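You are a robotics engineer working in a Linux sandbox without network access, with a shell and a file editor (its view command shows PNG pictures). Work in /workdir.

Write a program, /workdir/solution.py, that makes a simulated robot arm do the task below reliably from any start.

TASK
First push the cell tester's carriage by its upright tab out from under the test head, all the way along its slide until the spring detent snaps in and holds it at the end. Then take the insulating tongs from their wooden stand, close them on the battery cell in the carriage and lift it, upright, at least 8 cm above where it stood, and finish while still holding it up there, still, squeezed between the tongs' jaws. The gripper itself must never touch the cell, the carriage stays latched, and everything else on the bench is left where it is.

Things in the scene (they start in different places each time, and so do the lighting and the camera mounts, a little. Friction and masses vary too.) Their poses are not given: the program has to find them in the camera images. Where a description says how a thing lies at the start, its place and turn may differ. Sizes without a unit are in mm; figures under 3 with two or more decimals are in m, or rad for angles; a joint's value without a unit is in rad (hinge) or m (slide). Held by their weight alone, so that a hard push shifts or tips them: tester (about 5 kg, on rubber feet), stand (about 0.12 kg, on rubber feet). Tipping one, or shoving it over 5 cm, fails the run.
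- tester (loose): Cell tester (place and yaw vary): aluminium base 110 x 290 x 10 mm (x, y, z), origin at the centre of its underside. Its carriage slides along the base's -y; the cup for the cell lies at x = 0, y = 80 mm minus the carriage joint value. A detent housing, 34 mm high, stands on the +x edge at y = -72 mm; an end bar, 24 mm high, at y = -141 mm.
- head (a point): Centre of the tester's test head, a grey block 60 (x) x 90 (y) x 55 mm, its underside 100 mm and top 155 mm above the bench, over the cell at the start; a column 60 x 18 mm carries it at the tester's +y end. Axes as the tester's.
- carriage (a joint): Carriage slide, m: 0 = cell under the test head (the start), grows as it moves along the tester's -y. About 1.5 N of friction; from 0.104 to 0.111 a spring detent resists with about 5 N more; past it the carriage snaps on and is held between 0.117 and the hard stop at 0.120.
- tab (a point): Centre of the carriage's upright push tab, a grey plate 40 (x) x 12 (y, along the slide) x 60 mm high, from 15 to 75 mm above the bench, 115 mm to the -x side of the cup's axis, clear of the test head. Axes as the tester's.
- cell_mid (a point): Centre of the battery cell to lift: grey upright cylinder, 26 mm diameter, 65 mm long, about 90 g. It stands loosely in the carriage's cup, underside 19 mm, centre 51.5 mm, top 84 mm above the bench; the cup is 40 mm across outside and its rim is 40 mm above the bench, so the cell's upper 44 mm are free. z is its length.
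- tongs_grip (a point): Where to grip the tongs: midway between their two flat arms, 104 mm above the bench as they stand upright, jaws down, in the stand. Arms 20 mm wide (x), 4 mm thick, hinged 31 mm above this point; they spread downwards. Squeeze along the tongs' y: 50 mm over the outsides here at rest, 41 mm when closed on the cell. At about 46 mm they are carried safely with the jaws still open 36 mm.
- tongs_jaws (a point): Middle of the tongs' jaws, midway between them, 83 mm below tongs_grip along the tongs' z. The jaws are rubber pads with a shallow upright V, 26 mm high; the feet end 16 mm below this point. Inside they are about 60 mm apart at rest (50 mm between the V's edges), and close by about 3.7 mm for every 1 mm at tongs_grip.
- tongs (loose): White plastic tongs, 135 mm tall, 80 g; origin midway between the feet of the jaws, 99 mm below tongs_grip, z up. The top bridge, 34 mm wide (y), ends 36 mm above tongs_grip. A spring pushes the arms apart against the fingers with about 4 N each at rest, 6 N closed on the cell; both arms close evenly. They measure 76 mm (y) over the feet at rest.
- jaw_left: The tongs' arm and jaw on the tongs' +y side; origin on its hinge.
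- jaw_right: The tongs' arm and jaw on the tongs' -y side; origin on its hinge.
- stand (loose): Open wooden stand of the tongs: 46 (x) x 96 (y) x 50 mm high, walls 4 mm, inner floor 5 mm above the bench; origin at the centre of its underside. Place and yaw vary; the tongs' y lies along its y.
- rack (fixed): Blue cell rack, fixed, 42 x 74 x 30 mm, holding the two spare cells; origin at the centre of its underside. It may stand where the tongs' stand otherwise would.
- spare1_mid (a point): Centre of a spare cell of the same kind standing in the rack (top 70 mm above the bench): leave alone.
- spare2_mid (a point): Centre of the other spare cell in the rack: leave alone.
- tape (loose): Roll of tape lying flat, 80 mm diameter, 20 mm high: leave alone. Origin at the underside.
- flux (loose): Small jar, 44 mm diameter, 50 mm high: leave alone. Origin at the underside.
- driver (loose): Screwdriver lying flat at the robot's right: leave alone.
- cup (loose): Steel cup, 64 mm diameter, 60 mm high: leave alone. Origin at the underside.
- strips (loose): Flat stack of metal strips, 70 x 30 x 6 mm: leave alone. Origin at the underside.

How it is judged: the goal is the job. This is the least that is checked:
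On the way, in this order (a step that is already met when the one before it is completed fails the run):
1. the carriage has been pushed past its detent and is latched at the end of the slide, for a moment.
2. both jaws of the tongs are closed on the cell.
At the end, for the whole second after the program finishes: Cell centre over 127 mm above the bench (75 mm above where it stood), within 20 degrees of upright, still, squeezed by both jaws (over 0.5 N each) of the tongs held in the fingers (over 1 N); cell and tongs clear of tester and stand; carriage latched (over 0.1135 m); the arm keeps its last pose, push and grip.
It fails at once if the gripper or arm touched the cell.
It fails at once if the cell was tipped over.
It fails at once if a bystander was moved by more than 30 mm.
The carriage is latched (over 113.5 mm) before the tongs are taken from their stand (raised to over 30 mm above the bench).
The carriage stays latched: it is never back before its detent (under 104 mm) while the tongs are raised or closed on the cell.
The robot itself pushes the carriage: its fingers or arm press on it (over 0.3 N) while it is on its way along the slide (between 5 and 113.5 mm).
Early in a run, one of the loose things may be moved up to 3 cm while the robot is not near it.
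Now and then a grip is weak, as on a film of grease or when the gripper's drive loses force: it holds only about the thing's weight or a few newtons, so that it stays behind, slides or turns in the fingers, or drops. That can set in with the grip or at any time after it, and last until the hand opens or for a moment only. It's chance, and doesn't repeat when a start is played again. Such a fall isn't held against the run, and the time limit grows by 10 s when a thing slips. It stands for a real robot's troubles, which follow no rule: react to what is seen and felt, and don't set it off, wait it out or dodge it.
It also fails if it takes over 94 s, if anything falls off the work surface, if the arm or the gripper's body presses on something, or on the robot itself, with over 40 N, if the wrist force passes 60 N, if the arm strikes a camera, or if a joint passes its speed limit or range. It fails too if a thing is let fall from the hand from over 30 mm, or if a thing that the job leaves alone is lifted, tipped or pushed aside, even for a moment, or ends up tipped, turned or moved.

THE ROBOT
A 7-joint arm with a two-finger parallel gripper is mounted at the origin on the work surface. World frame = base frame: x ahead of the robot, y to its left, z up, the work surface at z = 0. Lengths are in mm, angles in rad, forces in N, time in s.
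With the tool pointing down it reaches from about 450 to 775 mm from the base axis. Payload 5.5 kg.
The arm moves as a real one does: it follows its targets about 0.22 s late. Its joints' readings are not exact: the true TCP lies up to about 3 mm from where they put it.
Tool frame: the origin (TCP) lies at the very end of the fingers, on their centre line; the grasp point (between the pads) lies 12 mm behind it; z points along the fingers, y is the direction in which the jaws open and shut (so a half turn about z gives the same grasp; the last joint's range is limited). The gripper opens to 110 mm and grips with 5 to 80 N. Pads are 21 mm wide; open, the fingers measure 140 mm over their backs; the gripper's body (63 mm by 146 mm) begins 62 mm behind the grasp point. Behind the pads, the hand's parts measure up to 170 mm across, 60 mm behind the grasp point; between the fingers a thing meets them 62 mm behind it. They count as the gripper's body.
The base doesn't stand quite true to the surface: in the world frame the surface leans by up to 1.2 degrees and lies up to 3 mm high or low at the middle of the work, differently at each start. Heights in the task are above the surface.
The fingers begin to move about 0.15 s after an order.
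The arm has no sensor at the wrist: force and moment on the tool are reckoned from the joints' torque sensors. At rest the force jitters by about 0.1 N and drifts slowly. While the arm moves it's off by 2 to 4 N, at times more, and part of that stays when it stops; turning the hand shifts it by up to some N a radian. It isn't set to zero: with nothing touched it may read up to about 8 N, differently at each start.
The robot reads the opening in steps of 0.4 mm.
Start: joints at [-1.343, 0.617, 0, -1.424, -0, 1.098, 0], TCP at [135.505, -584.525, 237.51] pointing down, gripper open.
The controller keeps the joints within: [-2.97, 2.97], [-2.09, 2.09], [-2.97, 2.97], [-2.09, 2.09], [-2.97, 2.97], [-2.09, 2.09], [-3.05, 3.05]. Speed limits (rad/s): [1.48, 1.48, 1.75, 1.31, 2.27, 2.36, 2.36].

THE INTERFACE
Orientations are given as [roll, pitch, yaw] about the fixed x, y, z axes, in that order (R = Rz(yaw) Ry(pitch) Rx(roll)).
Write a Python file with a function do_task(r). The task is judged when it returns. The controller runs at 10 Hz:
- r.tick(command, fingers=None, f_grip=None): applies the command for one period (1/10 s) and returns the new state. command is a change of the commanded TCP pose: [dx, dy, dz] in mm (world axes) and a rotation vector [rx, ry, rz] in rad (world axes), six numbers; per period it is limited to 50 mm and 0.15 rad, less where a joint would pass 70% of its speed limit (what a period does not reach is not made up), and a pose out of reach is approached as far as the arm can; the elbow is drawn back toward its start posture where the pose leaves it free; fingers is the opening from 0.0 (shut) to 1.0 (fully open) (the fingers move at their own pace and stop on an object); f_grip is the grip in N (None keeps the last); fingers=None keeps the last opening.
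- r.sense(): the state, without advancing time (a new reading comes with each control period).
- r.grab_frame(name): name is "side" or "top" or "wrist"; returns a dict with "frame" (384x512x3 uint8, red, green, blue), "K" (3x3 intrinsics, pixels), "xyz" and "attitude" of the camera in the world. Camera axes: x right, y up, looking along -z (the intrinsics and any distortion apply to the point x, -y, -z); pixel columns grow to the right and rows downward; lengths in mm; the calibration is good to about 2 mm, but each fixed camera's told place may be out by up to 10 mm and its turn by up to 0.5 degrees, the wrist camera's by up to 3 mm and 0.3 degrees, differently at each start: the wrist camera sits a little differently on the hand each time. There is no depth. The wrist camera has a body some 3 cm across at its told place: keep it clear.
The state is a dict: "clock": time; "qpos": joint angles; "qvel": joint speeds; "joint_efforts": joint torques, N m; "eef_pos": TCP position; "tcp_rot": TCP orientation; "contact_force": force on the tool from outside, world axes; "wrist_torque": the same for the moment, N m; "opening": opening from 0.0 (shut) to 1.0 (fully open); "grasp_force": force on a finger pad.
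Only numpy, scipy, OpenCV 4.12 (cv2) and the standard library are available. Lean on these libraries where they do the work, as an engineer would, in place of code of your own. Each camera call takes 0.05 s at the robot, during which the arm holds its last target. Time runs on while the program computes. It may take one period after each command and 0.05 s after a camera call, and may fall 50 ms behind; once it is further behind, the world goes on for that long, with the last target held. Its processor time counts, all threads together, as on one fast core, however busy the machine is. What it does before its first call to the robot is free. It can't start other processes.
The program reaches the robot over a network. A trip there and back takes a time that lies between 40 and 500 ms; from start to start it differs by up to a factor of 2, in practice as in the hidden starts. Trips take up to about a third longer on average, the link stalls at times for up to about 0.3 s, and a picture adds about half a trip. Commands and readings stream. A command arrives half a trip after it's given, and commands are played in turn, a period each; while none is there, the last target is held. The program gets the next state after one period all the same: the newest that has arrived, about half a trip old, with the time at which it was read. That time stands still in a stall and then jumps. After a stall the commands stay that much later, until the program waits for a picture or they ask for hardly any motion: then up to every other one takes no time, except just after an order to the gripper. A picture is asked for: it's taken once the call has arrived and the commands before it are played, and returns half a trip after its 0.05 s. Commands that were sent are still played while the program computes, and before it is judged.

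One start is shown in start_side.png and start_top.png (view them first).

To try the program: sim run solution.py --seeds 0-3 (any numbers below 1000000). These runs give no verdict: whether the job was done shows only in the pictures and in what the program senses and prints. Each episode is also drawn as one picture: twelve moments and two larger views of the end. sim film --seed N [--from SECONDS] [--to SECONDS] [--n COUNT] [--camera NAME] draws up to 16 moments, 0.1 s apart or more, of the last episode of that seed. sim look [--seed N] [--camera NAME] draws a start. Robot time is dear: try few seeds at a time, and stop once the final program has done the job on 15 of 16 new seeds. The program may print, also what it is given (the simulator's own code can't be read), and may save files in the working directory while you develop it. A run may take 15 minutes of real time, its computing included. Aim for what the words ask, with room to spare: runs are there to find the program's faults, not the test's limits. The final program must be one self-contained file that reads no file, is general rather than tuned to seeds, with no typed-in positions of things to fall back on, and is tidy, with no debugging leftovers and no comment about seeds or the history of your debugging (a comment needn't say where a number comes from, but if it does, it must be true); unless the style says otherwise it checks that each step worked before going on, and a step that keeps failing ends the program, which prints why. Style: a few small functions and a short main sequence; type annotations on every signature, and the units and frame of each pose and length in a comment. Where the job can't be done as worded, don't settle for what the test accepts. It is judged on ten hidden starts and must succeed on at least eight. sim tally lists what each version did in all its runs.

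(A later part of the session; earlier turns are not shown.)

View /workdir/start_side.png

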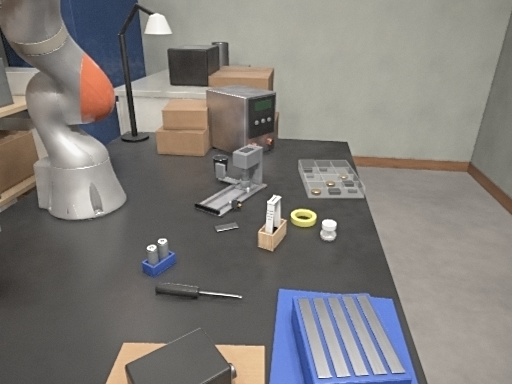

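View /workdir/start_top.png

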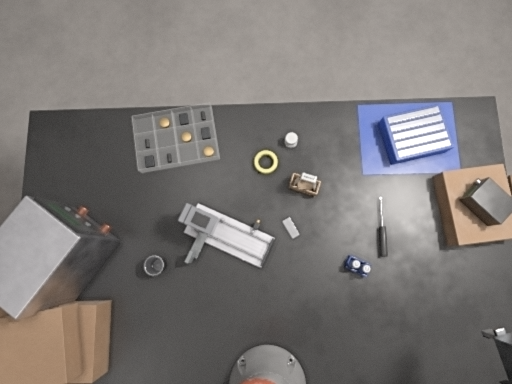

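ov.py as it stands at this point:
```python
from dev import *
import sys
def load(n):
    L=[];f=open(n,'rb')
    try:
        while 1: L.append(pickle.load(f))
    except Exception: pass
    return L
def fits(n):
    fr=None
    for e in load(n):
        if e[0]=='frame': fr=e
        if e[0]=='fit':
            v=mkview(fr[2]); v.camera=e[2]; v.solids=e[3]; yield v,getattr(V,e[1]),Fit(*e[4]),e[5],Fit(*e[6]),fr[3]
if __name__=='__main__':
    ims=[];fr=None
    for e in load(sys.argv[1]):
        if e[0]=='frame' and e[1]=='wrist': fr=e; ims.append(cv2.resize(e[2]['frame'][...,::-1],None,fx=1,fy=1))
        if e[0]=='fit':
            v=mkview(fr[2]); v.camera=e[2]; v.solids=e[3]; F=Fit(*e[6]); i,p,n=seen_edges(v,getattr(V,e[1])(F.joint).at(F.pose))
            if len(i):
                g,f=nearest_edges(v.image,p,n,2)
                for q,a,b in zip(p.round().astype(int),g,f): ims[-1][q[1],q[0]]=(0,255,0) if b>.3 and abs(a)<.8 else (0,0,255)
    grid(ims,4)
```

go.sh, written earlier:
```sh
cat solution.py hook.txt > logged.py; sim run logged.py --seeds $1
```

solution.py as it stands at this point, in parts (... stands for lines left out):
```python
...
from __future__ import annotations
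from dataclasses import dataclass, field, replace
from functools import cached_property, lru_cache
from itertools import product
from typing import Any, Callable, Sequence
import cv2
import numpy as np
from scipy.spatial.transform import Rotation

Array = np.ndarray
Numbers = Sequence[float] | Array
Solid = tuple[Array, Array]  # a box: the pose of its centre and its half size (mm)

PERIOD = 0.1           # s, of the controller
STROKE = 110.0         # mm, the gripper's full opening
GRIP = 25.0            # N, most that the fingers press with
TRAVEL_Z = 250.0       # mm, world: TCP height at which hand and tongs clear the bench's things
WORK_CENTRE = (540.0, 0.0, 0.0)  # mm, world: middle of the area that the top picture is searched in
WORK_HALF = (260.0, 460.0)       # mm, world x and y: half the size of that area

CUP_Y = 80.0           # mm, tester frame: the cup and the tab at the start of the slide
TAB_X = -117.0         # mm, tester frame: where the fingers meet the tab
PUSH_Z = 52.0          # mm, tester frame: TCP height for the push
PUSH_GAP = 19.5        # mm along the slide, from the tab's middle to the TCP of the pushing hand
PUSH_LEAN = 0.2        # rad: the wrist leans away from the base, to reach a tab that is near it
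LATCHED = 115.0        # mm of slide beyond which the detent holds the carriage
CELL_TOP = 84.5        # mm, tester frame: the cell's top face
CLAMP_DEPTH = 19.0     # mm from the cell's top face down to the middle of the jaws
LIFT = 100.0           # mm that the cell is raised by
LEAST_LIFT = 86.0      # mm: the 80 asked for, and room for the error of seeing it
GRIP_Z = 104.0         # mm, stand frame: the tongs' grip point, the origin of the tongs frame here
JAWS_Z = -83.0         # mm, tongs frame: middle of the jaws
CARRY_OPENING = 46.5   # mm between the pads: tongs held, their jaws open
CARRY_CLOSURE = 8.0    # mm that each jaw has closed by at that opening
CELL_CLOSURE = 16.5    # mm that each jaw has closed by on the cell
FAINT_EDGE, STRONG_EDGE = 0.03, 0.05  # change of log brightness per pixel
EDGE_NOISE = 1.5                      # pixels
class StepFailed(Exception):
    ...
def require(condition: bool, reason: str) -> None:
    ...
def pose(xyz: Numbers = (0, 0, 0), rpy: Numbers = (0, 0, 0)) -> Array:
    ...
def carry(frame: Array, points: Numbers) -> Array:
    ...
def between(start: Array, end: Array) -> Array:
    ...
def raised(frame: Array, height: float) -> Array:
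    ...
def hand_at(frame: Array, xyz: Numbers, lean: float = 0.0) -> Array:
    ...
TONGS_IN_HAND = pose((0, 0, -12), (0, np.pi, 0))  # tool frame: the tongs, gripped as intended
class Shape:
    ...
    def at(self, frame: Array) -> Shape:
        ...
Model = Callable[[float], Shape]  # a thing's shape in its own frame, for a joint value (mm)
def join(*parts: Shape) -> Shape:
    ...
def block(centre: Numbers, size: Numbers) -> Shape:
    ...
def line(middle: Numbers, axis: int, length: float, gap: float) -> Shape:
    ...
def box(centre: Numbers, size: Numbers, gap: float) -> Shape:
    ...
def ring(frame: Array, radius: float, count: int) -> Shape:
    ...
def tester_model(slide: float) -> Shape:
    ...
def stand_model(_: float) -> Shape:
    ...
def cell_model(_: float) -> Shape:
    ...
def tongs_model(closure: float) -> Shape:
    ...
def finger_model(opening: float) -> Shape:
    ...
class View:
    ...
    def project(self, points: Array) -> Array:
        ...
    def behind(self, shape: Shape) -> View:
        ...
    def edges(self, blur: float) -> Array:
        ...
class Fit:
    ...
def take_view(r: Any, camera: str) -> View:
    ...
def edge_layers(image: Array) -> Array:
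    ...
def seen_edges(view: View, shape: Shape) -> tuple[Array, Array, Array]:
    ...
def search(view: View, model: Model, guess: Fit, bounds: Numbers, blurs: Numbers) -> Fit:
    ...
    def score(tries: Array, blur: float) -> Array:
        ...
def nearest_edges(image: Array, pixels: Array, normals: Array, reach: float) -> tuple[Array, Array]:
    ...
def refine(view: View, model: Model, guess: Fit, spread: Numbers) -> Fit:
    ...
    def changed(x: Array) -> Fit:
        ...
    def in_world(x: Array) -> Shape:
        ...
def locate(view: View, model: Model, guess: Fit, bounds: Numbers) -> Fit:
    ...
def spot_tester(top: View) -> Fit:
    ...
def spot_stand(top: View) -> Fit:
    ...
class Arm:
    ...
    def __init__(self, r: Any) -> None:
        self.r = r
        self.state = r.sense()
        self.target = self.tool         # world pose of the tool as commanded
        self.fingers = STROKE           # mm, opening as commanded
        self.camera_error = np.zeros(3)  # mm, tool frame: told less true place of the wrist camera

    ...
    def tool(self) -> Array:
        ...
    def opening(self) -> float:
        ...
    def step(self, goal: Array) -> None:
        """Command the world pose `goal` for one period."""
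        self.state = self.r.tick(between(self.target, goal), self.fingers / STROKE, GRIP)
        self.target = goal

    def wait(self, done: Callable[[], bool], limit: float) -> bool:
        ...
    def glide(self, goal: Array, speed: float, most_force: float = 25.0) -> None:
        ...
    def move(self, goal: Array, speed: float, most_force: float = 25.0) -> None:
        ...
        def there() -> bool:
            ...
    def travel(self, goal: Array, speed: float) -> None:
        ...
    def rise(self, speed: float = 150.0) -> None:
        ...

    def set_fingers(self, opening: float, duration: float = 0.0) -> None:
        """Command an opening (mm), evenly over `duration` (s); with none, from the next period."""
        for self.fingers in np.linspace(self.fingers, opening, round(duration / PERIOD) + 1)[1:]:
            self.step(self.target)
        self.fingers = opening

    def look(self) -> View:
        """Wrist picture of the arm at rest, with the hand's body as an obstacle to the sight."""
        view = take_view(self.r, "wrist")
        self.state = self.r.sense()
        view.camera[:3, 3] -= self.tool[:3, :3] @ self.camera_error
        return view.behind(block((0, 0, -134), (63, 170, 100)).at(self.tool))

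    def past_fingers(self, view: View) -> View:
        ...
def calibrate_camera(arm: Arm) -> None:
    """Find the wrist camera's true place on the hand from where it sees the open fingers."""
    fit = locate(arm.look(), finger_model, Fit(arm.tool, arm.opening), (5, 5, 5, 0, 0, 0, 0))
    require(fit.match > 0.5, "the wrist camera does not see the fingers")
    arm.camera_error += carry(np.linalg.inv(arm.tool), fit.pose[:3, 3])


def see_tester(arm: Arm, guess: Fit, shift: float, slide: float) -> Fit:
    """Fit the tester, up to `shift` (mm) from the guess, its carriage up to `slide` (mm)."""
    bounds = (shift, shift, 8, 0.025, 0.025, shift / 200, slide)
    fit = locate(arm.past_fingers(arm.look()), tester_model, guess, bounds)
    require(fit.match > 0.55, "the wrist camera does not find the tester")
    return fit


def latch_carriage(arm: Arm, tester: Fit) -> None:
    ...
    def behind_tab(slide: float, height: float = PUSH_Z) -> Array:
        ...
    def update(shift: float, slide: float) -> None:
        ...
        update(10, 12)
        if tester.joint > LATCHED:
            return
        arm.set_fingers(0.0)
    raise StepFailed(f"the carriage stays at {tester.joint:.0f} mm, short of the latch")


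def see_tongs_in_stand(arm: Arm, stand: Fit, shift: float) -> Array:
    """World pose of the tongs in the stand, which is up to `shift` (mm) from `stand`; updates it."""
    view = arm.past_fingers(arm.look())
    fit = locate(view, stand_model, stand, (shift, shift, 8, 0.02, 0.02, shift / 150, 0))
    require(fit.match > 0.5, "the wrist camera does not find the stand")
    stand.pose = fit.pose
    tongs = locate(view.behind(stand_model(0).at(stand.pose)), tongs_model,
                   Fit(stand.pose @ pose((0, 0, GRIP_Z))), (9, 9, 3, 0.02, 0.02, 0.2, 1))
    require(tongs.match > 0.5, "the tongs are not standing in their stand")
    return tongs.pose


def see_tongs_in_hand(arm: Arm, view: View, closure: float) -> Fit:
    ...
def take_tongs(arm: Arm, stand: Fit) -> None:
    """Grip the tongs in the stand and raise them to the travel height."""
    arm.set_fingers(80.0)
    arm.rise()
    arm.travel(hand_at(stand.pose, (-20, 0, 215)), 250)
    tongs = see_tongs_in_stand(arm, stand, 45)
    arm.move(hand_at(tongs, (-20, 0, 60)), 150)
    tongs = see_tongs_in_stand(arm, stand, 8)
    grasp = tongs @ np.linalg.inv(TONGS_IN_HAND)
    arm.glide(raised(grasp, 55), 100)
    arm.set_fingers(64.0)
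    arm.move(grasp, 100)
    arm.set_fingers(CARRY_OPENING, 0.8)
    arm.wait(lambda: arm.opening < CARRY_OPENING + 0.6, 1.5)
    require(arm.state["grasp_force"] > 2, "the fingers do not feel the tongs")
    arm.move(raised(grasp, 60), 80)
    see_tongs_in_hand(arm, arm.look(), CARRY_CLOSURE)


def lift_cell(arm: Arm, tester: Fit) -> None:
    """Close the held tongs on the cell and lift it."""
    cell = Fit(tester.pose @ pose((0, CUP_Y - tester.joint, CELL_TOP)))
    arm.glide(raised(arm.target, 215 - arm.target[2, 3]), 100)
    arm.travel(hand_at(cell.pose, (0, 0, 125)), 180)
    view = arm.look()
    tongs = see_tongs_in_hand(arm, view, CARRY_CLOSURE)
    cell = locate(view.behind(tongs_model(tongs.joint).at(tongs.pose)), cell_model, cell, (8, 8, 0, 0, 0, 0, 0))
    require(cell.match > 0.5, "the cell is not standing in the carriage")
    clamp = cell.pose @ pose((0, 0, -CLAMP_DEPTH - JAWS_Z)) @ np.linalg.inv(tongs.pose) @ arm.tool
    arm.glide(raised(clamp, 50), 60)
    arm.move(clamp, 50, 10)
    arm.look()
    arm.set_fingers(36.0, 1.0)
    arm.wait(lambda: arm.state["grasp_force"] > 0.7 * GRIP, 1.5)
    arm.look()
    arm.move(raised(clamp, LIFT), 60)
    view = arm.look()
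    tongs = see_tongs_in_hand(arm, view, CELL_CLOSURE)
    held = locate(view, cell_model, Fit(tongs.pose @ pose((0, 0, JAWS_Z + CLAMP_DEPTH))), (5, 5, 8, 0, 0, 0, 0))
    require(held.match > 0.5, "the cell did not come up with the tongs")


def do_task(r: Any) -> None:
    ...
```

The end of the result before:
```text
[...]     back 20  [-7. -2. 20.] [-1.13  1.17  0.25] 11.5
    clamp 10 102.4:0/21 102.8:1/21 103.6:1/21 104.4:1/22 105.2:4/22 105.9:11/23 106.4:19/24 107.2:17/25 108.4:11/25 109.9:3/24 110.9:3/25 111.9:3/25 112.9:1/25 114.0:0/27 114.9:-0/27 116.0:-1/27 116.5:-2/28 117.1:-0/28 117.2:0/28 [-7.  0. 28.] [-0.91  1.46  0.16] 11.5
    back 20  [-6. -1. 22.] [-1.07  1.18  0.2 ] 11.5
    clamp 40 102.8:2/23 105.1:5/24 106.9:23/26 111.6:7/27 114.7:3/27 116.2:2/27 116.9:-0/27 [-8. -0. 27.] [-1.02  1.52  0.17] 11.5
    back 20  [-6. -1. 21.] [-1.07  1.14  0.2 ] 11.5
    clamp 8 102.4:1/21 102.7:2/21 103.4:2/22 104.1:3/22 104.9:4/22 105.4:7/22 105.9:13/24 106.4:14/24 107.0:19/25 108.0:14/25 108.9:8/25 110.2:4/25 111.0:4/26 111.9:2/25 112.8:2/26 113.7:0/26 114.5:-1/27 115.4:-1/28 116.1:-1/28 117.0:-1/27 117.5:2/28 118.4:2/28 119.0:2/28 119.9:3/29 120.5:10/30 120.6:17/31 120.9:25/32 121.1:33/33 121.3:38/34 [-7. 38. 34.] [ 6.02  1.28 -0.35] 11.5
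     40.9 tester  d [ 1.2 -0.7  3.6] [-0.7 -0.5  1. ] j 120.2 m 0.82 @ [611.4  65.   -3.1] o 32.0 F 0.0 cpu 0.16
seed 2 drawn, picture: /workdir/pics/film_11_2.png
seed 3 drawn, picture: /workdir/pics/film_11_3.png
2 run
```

```bash
cd /workdir; python3 - <<'E'
s=open('solution.py').read()
a=s.index("TAB_X = "); b=s.index("LATCHED = ")
s=s[:a]+'''TAB_X = -109.0         # mm, tester frame: where the fingers take the tab
PUSH_Z = 56.0          # mm, tester frame: TCP height for the push; the camera then clears the head
PUSH_LEAN = 0.08       # rad: the wrist leans away from the base, to reach a tab that is near it
HOLD_DOWN = 20.0       # N down on the tab, so that the tester's feet outlast the detent
STIFFNESS = 30.0       # N per mm of commanded depth, pressing on the clamped tab
BEFORE_DETENT = 99.0   # mm of slide
PAST_DETENT = 115.5    # mm of slide: from here the detent itself pulls the carriage home
'''+s[b:]
s=s.replace("GRIP = 25.0            # N, most that the fingers press with","TONGS_GRIP = 25.0      # N, most that the fingers press on the tongs with\nTAB_GRIP = 80.0        # N, on the tab")
s=s.replace("self.fingers / STROKE, GRIP)","self.fingers / STROKE, self.grip)").replace("0.7 * GRIP","0.7 * TONGS_GRIP")
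s=s.replace("        self.camera_error = np","        self.grip = TONGS_GRIP          # N, as commanded\n        self.camera_error = np")
s=s.replace('''    def look(self)''','''    def rest(self) -> None:
        """Let the arm finish its orders and get a fresh state: a picture waits for the link."""
        for _ in range(5):
            self.step(self.target)
        self.look()

    def look(self)''')
a=s.index("def see_tester"); b=s.index("def see_tongs_in_stand")
s=s[:a]+'''def see_tester(arm: Arm, tester: Fit, bounds: Numbers) -> None:
    """Update `tester` from a wrist picture, searching within `bounds` (see search)."""
    fit = locate(arm.past_fingers(arm.look()), tester_model, tester, bounds)
    require(fit.match > 0.55, "the wrist camera does not find the tester")
    tester.pose, tester.joint = fit.pose, fit.joint


def at_tab(tester: Fit, slide: float, height: float = PUSH_Z) -> Array:
    """World pose of the hand astride the tab at `slide` (mm), at `height` (mm, tester frame)."""
    return hand_at(tester.pose, (TAB_X, CUP_Y - slide, height), PUSH_LEAN)


def hold_down(arm: Arm, tester: Fit) -> float:
    """Clamp the tab just before the detent and press it down; gives the height (mm, tester frame)."""
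    unloaded, height, load = arm.state["contact_force"][2], PUSH_Z, 0.0
    arm.grip = TAB_GRIP
    arm.set_fingers(0.0, 0.8)
    arm.rest()
    require(8 < arm.opening < 16, "the tab is not between the fingers")
    for _ in range(4):
        load = arm.state["contact_force"][2] - unloaded
        if abs(load - HOLD_DOWN) < 4:
            return height
        height -= (HOLD_DOWN - load) / STIFFNESS
        arm.step(at_tab(tester, BEFORE_DETENT, height))
        arm.rest()
    raise StepFailed(f"the fingers slip on the tab at {load:.0f} N")


def latch_carriage(arm: Arm, tester: Fit) -> None:
    """Push the carriage by its tab through the detent and see it latched; updates `tester`."""
    arm.set_fingers(34.0)
    arm.travel(hand_at(tester.pose, (-50, 10, TRAVEL_Z + 20)), 280)
    see_tester(arm, tester, (45, 45, 10, 0.025, 0.025, 0.2, 1))
    arm.glide(at_tab(tester, tester.joint, 190), 200)
    arm.move(at_tab(tester, tester.joint, 95), 150)
    see_tester(arm, tester, (35, 35, 0, 0, 0, 0.15, 0))
    arm.glide(at_tab(tester, tester.joint, 90), 100)
    arm.glide(at_tab(tester, tester.joint), 60)
    arm.move(at_tab(tester, BEFORE_DETENT), 70)
    height = hold_down(arm, tester)
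    arm.glide(at_tab(tester, PAST_DETENT, height), 15, 38)
    arm.rest()
    arm.step(at_tab(tester, PAST_DETENT))
    arm.set_fingers(34.0, 0.5)
    arm.grip = TONGS_GRIP
    require(arm.wait(lambda: arm.opening > 25, 2), "the fingers do not let go of the tab")
    arm.glide(at_tab(tester, PAST_DETENT, 190), 150, np.inf)
    arm.set_fingers(80.0)
    arm.move(hand_at(tester.pose, (-40, -20, TRAVEL_Z)), 200)
    tester.joint = 110.0
    see_tester(arm, tester, (15, 15, 4, 0.01, 0.01, 0.08, 14))
    require(tester.joint > LATCHED, f"the carriage stays at {tester.joint:.0f} mm, short of the latch")


'''+s[b:]
s=s.replace("tongs = see_tongs_in_stand(arm, stand, 8)","tongs = see_tongs_in_stand(arm, stand, 35)")
open('solution.py','w').write(s)
E
sh go.sh 2-5
```

```text
seed 2: ran (46.76 s, 1.73 s of it while the program computed)
  peaks (forces smoothed over 0.04 s; joint_speed as a share of its limit): {'wrist_N': 22.07, 'joint_speed': 0.37}
  printed:
    data/run_17992162247_13012.pkl
      1.1 finger  d [ 2.   0.2 -0.6] [ 0.  0. -0.] j 109.8 m 0.81 @ [ 135.2 -582.5  238.1] o 109.8 F 0.0 cpu 0.17
      6.2 tester  d [-10.6  -8.   -1.6] [0.6 0.7 0.2] j -0.4 m 0.91 @ [496.4 137.7  -1.6] o 33.9 F 0.0 cpu 0.15
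      9.3 tester  d [ 0.8 -0.8  0. ] [ 0.   0.  -0.3] j -0.4 m 0.70 @ [496.7 136.6  -1.6] o 33.9 F 0.0 cpu 0.15
     22.5 tester  d [-0.6  1.5  0.2] [-0.   0.   0.1] j 117.1 m 0.87 @ [496.8 138.2  -1.4] o 80.0 F 0.0 cpu 0.15
     25.7 stand   d [-3.6  0.4  0.8] [ 0.8 -0.9  9.3] j 0.0 m 0.79 @ [ 528.6 -156.1    0.8] o 80.0 F 0.0 cpu 0.13
     25.7 tongs   d [ 3.9  0.9 -2.4] [ 0.2  0.6 -1.3] j -0.5 m 0.76 @ [ 530.9 -156.2  102.4] o 80.0 F 0.0 cpu 0.10
     27.6 stand   d [-0.1 -0.3 -0.4] [-0.2  0.4 -0.1] j 0.0 m 0.83 @ [ 5.285e+02 -1.565e+02  3.000e-01] o 80.0 F 0.0 cpu 0.12
     27.6 tongs   d [ 3.2  0.7 -3.1] [ 0.2  0.5 -0.9] j -0.5 m 0.74 @ [ 530.8 -156.4  101.2] o 80.0 F 0.0 cpu 0.07
     33.5 tongs   d [-0.6  0.  -1.3] [ 0.  -0.5 -0.3] j 7.6 m 0.86 @ [ 530.2 -156.5  159.9] o 46.5 F 3.9 cpu 0.15
     37.5 tongs   d [-0.6 -0.1 -1.3] [ 0.1 -0.4 -0.4] j 7.7 m 0.85 @ [478.8 103.1 218.4] o 46.5 F 3.9 cpu 0.15
     37.5 cell    d [-0.1  2.2  0. ] [0. 0. 0.] j 0.0 m 0.83 @ [479.7 106.7  82.8] o 46.5 F 3.9 cpu 0.03
     45.2 tongs   d [-0.8 -0.  -1.5] [-0.  -0.4 -0.3] j 15.1 m 0.79 @ [479.9 106.  246.6] o 41.3 F 25.0 cpu 0.15
     45.2 cell    d [ 4.7 -0.3  9.5] [-0.  0. -0.] j 0.0 m 0.57 @ [483.5 104.1 192. ] o 41.3 F 25.0 cpu 0.03
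    end 45.225 o 41.3 F 25.0
seed 3: ran (43.57 s, 1.91 s of it while the program computed)
  peaks (forces smoothed over 0.04 s; joint_speed as a share of its limit): {'wrist_N': 27.09, 'joint_speed': 0.31}
  printed:
    data/run_17992162245_13011.pkl
      1.3 finger  d [-0.4  0.5 -2.2] [-0.  0.  0.] j 109.8 m 0.84 @ [ 136.1 -584.8  239.7] o 109.8 F 0.0 cpu 0.15
      6.0 tester  d [-0.2  8.9 -3.1] [ 0.3 -1.  -0.6] j 0.1 m 0.86 @ [610.2  66.9  -3.1] o 33.9 F 0.0 cpu 0.17
      9.0 tester  d [ 0.5 -2.   0. ] [-0.   0.  -0.1] j 0.1 m 0.83 @ [611.2  65.   -3.1] o 33.9 F 0.0 cpu 0.16
     21.1 tester  d [-0.1  2.  -0.4] [-0.  -0.   0.2] j 116.3 m 0.83 @ [610.5  67.   -3.5] o 80.0 F 0.0 cpu 0.16
     23.9 stand   d [-0.4  8.   0.4] [ 1.1 -0.8  2.2] j 0.0 m 0.82 @ [ 5.931e+02 -2.383e+02  4.000e-01] o 80.0 F 0.0 cpu 0.10
     23.9 tongs   d [-1.1  0.7 -3.2] [ 0.2  0.2 -1. ] j -0.5 m 0.86 @ [ 590.3 -238.4  101.1] o 80.0 F 0.0 cpu 0.08
     25.6 stand   d [-0.1 -0.6 -0.6] [-0.1  0.1  0. ] j 0.0 m 0.78 @ [ 5.928e+02 -2.388e+02 -3.000e-01] o 80.0 F 0.0 cpu 0.09
     25.6 tongs   d [-1.1  0.5 -3.5] [ 0.2  0.1 -0.7] j -0.5 m 0.77 @ [ 590.2 -239.   100.2] o 80.0 F 0.0 cpu 0.09
     30.9 tongs   d [-0.3 -0.  -1.2] [-0.2 -0.3 -0. ] j 7.7 m 0.79 @ [ 589.9 -238.9  158.9] o 46.5 F 3.9 cpu 0.17
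     34.8 tongs   d [-0.1  0.  -1. ] [-0.1 -0.1 -0.3] j 7.8 m 0.74 @ [615.9  29.9 216.8] o 46.5 F 3.9 cpu 0.12
     34.8 cell    d [-1.2  0.8  0. ] [-0.  0.  0.] j 0.0 m 0.86 @ [616.8  31.5  80.8] o 46.5 F 3.9 cpu 0.03
     42.1 tongs   d [-1.7 -0.   0.3] [-0.1  3.2 -0.2] j 13.4 m 0.67 @ [614.2  30.5 245.9] o 41.3 F 25.0 cpu 0.14
     42.1 cell    d [ 4.3 -0.1 -3.8] [-0.  0.  0.] j 0.0 m 0.90 @ [615.6  31.1 178. ] o 41.3 F 25.0 cpu 0.03
    end 42.0833 o 41.3 F 25.0
seed 4: ran (44.57 s, 1.67 s of it while the program computed)
  peaks (forces smoothed over 0.04 s; joint_speed as a share of its limit): {'wrist_N': 20.86, 'joint_speed': 0.47}
  printed:
    data/run_17992162249_13015.pkl
      1.1 finger  d [-0.8  0.5  1.4] [-0.  0. -0.] j 109.8 m 0.79 @ [ 136.1 -585.2  236.1] o 109.8 F 0.0 cpu 0.14
      6.4 tester  d [2.7 2.4 1.4] [-0.4  1.1  0.7] j -0.1 m 0.90 @ [560.7 102.5   1.4] o 33.9 F 0.0 cpu 0.19
      9.3 tester  d [ 1.4 -1.2  0. ] [-0.   0.  -0.2] j -0.1 m 0.81 @ [561.4 100.9   1.3] o 33.9 F 0.0 cpu 0.14
     21.7 tester  d [-1.3  1.2 -1. ] [-0.1 -0.1  0.1] j 117.4 m 0.83 @ [5.608e+02 1.025e+02 4.000e-01] o 80.0 F 0.0 cpu 0.19
     24.5 stand   d [ 6.  -2.7  7.6] [-0.6  0.3 -1.8] j 0.0 m 0.71 @ [ 410.1 -131.2    7.6] o 80.0 F 0.0 cpu 0.10
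     24.5 tongs   d [ 3.5  1.7 -2.2] [0.3 0.3 0.5] j -1.0 m 0.83 @ [ 413.8 -128.   109.3] o 80.0 F 0.0 cpu 0.08
     26.3 stand   d [ 0.1  0.2 -0.5] [ 0.7  0.1 -0.1] j 0.0 m 0.84 @ [ 410.1 -131.     7.1] o 80.0 F 0.0 cpu 0.13
     26.3 tongs   d [ 3.2  2.6 -3.3] [0.  0.2 0.4] j -0.6 m 0.82 @ [ 413.6 -128.3  107.7] o 80.0 F 0.0 cpu 0.11
     31.6 tongs   d [-0.2  0.1 -0.1] [-0.3  0.1 -0. ] j 7.9 m 0.84 @ [ 413.4 -128.2  167.6] o 46.5 F 3.8 cpu 0.15
     35.5 tongs   d [-0.3  0.1 -0.2] [-0.3  0.1 -0.1] j 7.8 m 0.76 @ [548.6  69.1 222. ] o 46.5 F 3.8 cpu 0.14
     35.5 cell    d [-0.3  1.   0. ] [ 0.  0. -0.] j 0.0 m 0.97 @ [546.3  69.9  85.2] o 46.5 F 3.8 cpu 0.02
     43.0 tongs   d [-0.3 -0.  -0.2] [-0.1  0.1 -0. ] j 14.9 m 0.81 @ [547.4  69.8 249.1] o 41.3 F 25.0 cpu 0.16
     43.0 cell    d [ 1.4 -0.1  3.4] [ 0.  0. -0.] j 0.0 m 0.75 @ [547.6  69.1 188.5] o 41.3 F 25.0 cpu 0.03
    end 43.025 o 41.3 F 25.0
seed 5: ran (46.24 s, 1.74 s of it while the program computed)
  peaks (forces smoothed over 0.04 s; joint_speed as a share of its limit): {'wrist_N': 25.34, 'joint_speed': 0.34}
  printed:
    data/run_17992162249_13013.pkl
      1.1 finger  d [-2.3 -0.2  0.3] [-0.  0. -0.] j 109.8 m 0.79 @ [ 135.9 -586.8  237.2] o 109.8 F 0.0 cpu 0.17
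      6.2 tester  d [-3.1  2.5  0.3] [0.9 0.2 0.3] j -0.6 m 0.88 @ [5.432e+02 2.188e+02 3.000e-01] o 33.9 F 0.0 cpu 0.21
      9.2 tester  d [ 0.  -2.1  0. ] [ 0.   0.  -0.3] j -0.6 m 0.71 @ [5.435e+02 2.168e+02 3.000e-01] o 33.9 F 0.0 cpu 0.16
     21.3 tester  d [0.2 2.6 0. ] [-0.1  0.   0.3] j 117.2 m 0.90 @ [5.434e+02 2.194e+02 4.000e-01] o 80.0 F 0.0 cpu 0.12
     25.0 stand   d [ 3.6 -5.1 -1.7] [ 0.9 -0.2 -0.4] j 0.0 m 0.84 @ [ 515.3 -285.8   -1.7] o 80.0 F 0.0 cpu 0.18
     25.0 tongs   d [-1.  -0.1 -2.6] [ 0.  -0.5 -1.2] j -0.3 m 0.74 @ [ 515.1 -287.9   99.7] o 80.0 F 0.0 cpu 0.13
     26.8 stand   d [ 0.2 -0.5 -0.3] [-0.  -0.6 -0. ] j 0.0 m 0.84 @ [ 515.7 -286.1   -2. ] o 80.0 F 0.0 cpu 0.10
     26.8 tongs   d [-0.4 -0.2 -3.3] [ 0.1  0.2 -1.3] j -0.4 m 0.76 @ [ 515.2 -288.5   98.6] o 80.0 F 0.0 cpu 0.08
     32.1 tongs   d [-1.1  0.1 -1.6] [-0.2 -0.3 -0.2] j 7.5 m 0.82 @ [ 514.2 -288.9  157. ] o 46.5 F 3.9 cpu 0.15
     37.5 tongs   d [-1.3  0.  -1.7] [-0.1 -0.2 -0.3] j 7.6 m 0.83 @ [547.6 179.3 219.6] o 46.5 F 3.9 cpu 0.10
     37.5 cell    d [-1.6  0.6 -0. ] [-0.  0. -0.] j 0.0 m 0.92 @ [546.4 181.7  84.4] o 46.5 F 3.9 cpu 0.02
     44.7 tongs   d [-2.7 -0.  -0.4] [-0.2  2.7 -0.2] j 13.3 m 0.69 @ [545.4 180.6 249.6] o 41.3 F 25.0 cpu 0.16
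     44.7 cell    d [ 4.5  0.  -2.4] [0. 0. 0.] j 0.0 m 0.96 @ [546.  181.6 183. ] o 41.3 F 25.0 cpu 0.03
    end 44.725 o 41.3 F 25.0
seed 2 drawn, picture: /workdir/pics/film_15_2.png
seed 3 drawn, picture: /workdir/pics/film_15_3.png
seed 4 drawn, picture: /workdir/pics/film_15_4.png
seed 5 drawn, picture: /workdir/pics/film_15_5.png
4 run
```

```bash
cd /workdir; cat > ov2.py <<'E'
from ov import *
ims=[]
for n in sys.argv[2:]:
    fr=[]
    for e in load(n):
        if e[0]=='frame' and e[1]=='wrist': fr.append([e,[]])
        if e[0]=='fit': fr[-1][1].append(e)
    for k in map(int,sys.argv[1].split(',')):
        e,fs=fr[k]; v=mkview(e[2]); sh=[]
        for f in fs: v.camera=f[2]; v.solids=f[3] if not sh else v.solids; F=Fit(*f[6]); sh.append(getattr(V,f[1])(F.joint).at(F.pose))
        ims.append(draw(v,sh,2,(135,100,385,355)))
grid(ims,4)
E
python3 ov2.py -4,-3,-2,-1 data/run_179921622*
```

View /workdir/m.png

View /workdir/pics/film_15_3.png

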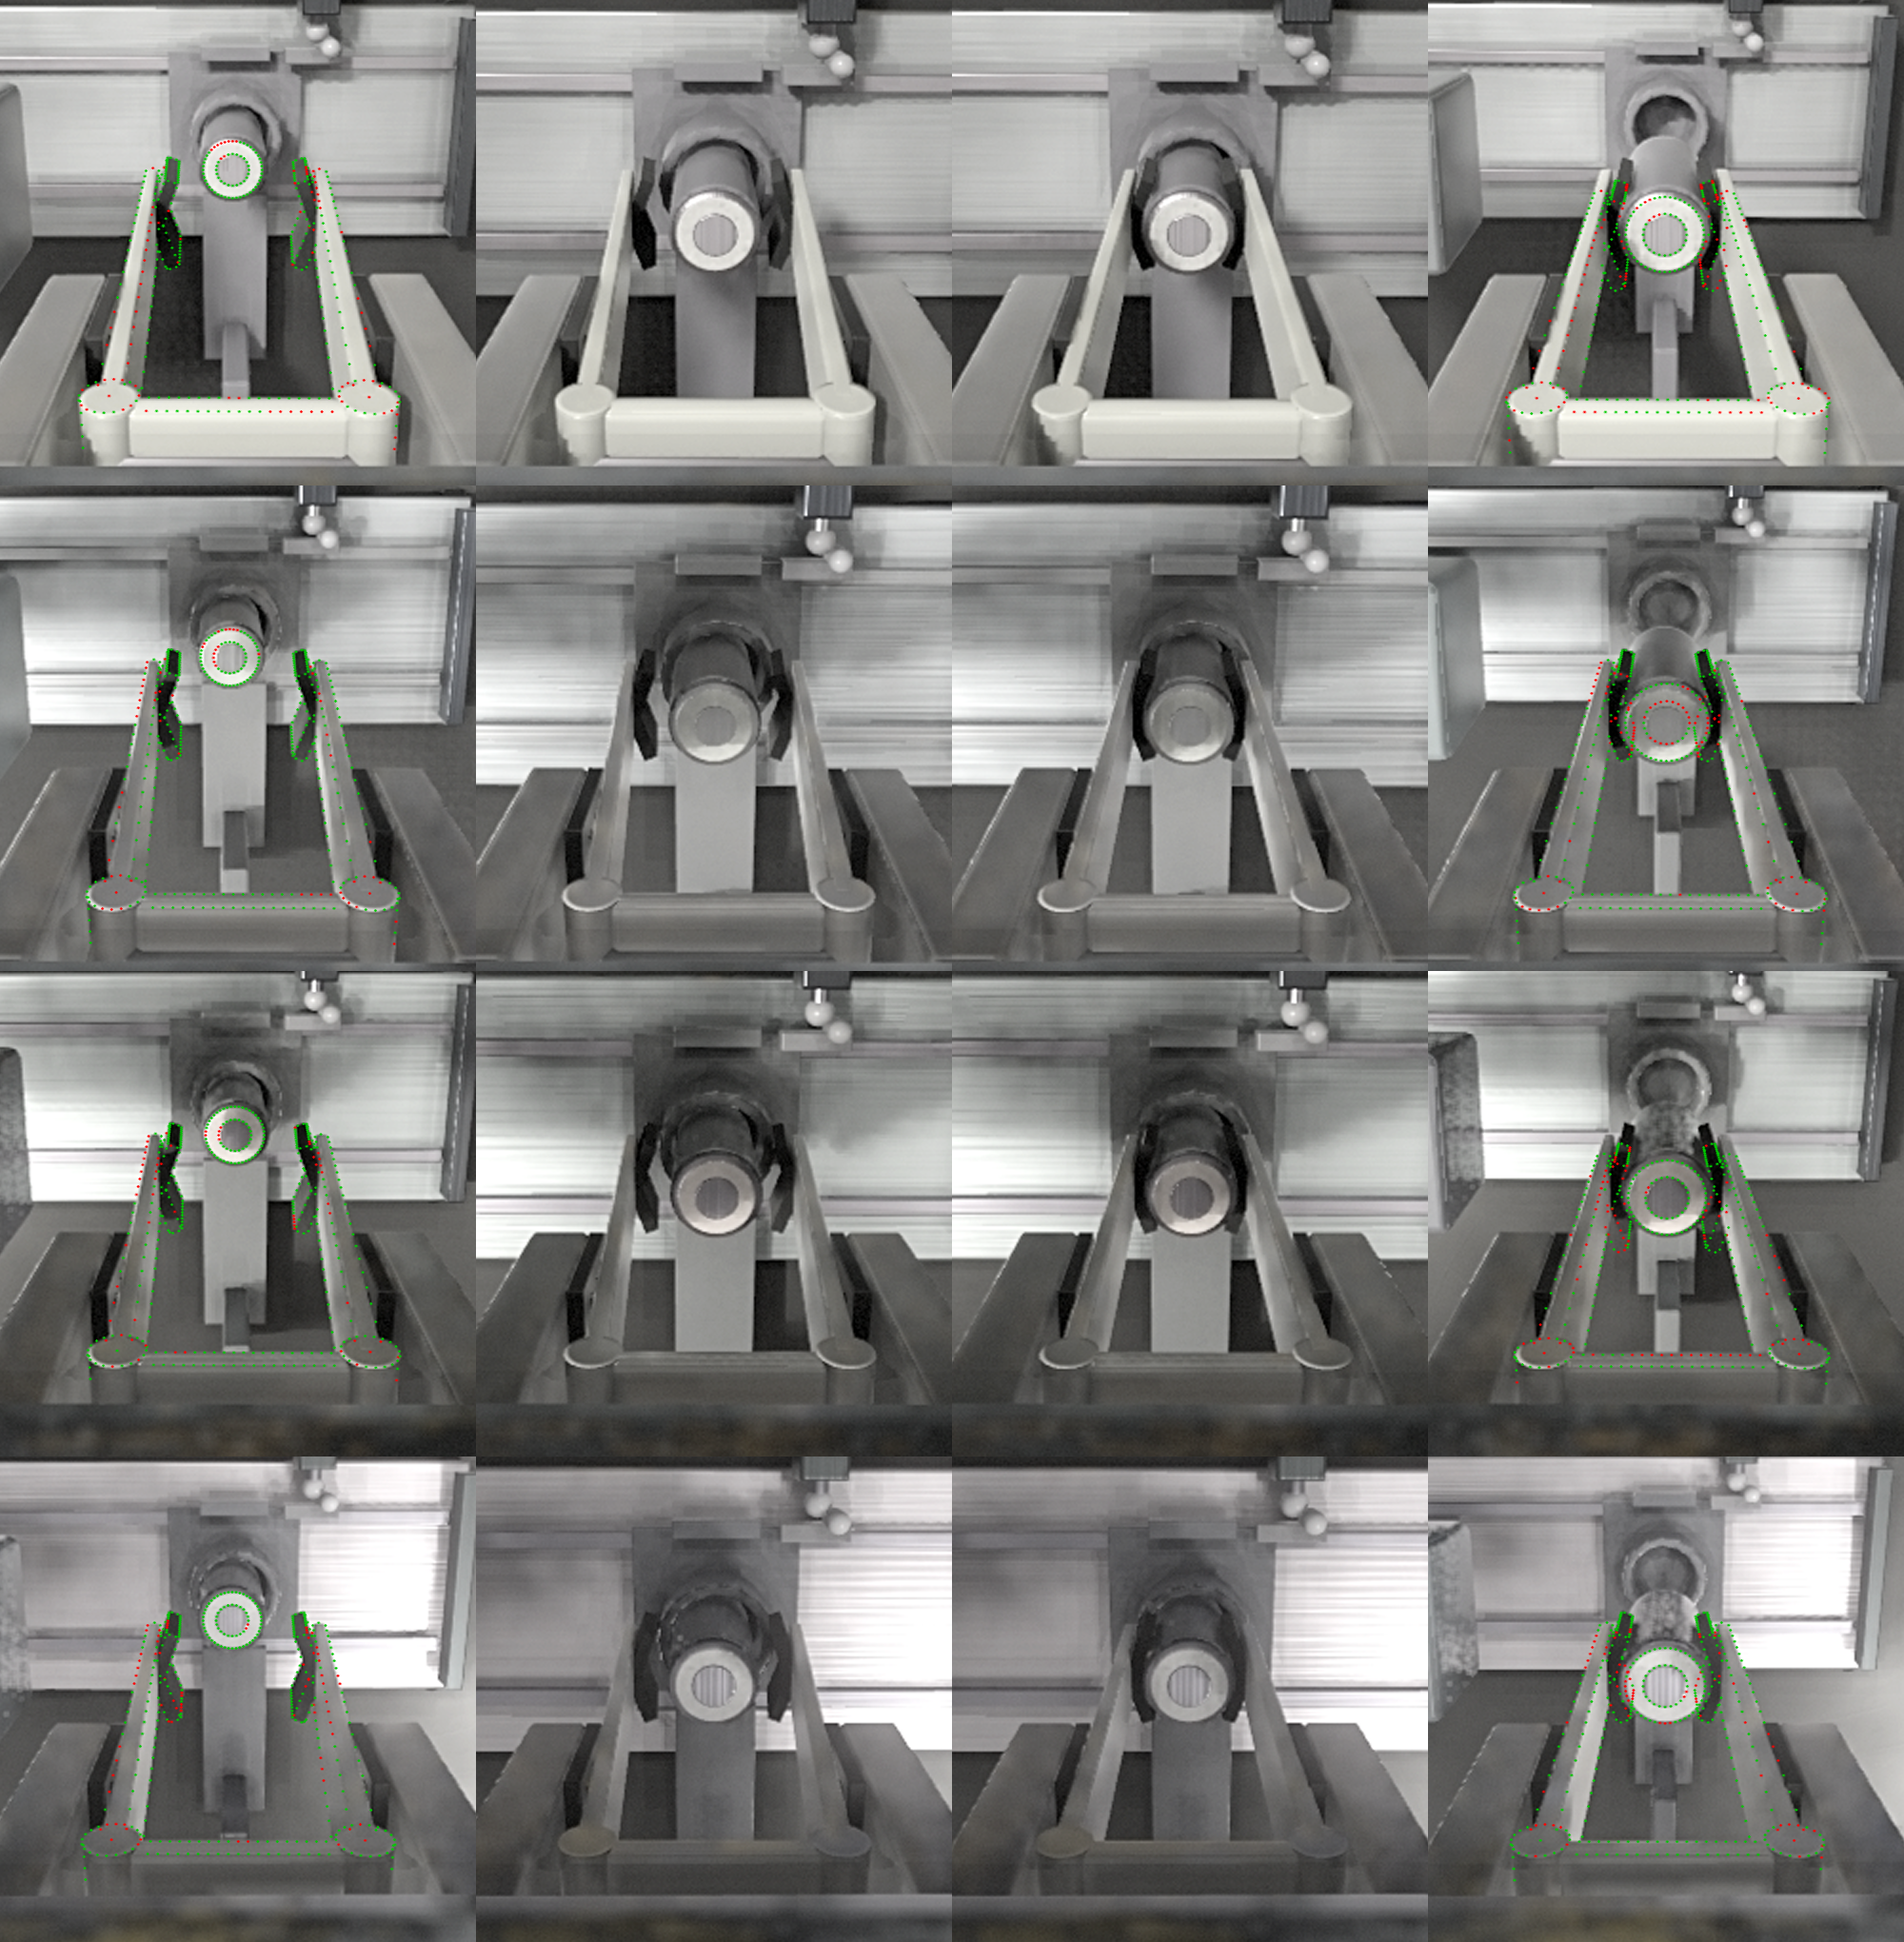

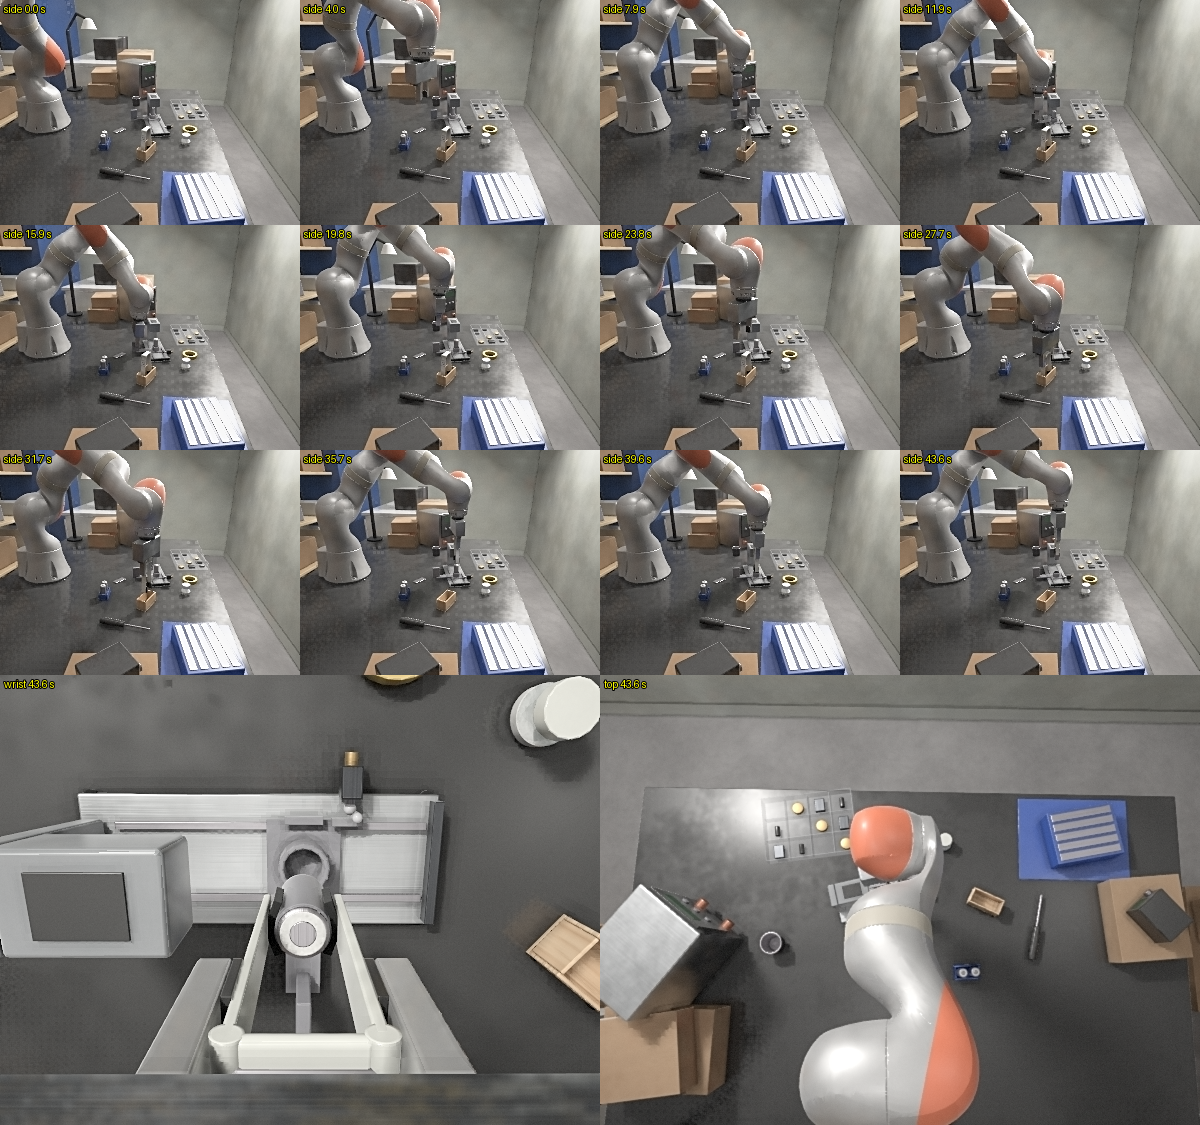

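```bash
cd /workdir; cat > t4.py <<'E'
from ov import *
import glob
cv2.setNumThreads(1)
def mk(arm_gap,pad_gap):
    @lru_cache
    def m(closure):
        pads = [box((0, 0, 0), (14.5, 3.8, 26), pad_gap).at(pose((6.2 * s, -4.2, -114.4), (0, 0, -0.335 * s))) for s in (-1, 1)]
        arm = join(box((0, 0, -64), (19.8, 4, 128), arm_gap), *pads)
        knuckle = join(block((0, 0, 0), (20, 7, 7)), line((0, 4.3, 0), 0, 20, 2),*[ring(pose((10 * s, 0, 0), (0, np.pi / 2, 0)), 4.4, 20) for s in (-1, 1)])
        side = join(arm.at(pose(rpy=(0.125 - closure / 114, 0, 0))), knuckle).at(pose((0, 19.1, 31)))
        bridge = join(block((0, 0, 32.6), (19.2, 34, 3.4)),*[line((9.6 * s, 0, z), 1, 28, 1.5) for s in (-1, 1) for z in (30.9, 34.3)],*[line((2.1 * s, 0, 36), 1, 28, 2) for s in (-1, 1)])
        return join(side, side.at(pose(rpy=(0, 0, np.pi))), bridge)
    return m
D=[x for n in sorted(glob.glob('data/run_179921622*')) for x in fits(n) if x[1] is tongs_model and x[2].joint==8]
rng=np.random.default_rng(1)
for ag,pg in ((6,2.5),(12,2.5),(12,4)):
  m=mk(ag,pg)
  for blurs in ((4,2,1),(6,3,1.5,1),(8,4,2,1)):
    ok=[];ms=[];mb=[]
    for v,_,g,b,f,s in D:
        for k in range(4):
            e=rng.uniform(-1,1,7)*(4,0,8,.02,.2,.04,4); G=Fit(f.pose@pose(e[:3],e[3:6]),f.joint+e[6])
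            a=search(v,m,G,(6,1.5,10,.05,.3,.08,6),blurs); a=locate(v,m,a,(2,1,2,.02,.04,.04,2))
            err=np.linalg.norm(carry(a.pose,(0,0,-83))-carry(f.pose,(0,0,-83))); ok.append(err<2); (ms if err<2 else mb).append(a.match)
    print(ag,pg,blurs,np.mean(ok),np.min(ms).round(2),np.round(sorted(mb)[-4:],2))
E
OMP_NUM_THREADS=1 python3 t4.py
```

```text
6 2.5 (4, 2, 1) 0.9375 0.74 [0.59 0.7 ]
6 2.5 (6, 3, 1.5, 1) 0.75 0.7 [0.67 0.68 0.68 0.8 ]
6 2.5 (8, 4, 2, 1) 0.71875 0.63 [0.72 0.72 0.73 0.79]
12 2.5 (4, 2, 1) 0.90625 0.68 [0.42 0.68 0.72]
12 2.5 (6, 3, 1.5, 1) 0.875 0.66 [0.61 0.69 0.7  0.7 ]
12 2.5 (8, 4, 2, 1) 0.71875 0.63 [0.65 0.65 0.7  0.71]
12 4 (4, 2, 1) 0.9375 0.7 [0.7  0.71]
12 4 (6, 3, 1.5, 1) 0.84375 0.65 [0.62 0.68 0.7  0.74]
12 4 (8, 4, 2, 1) 0.84375 0.66 [0.62 0.68 0.7  0.74]
```

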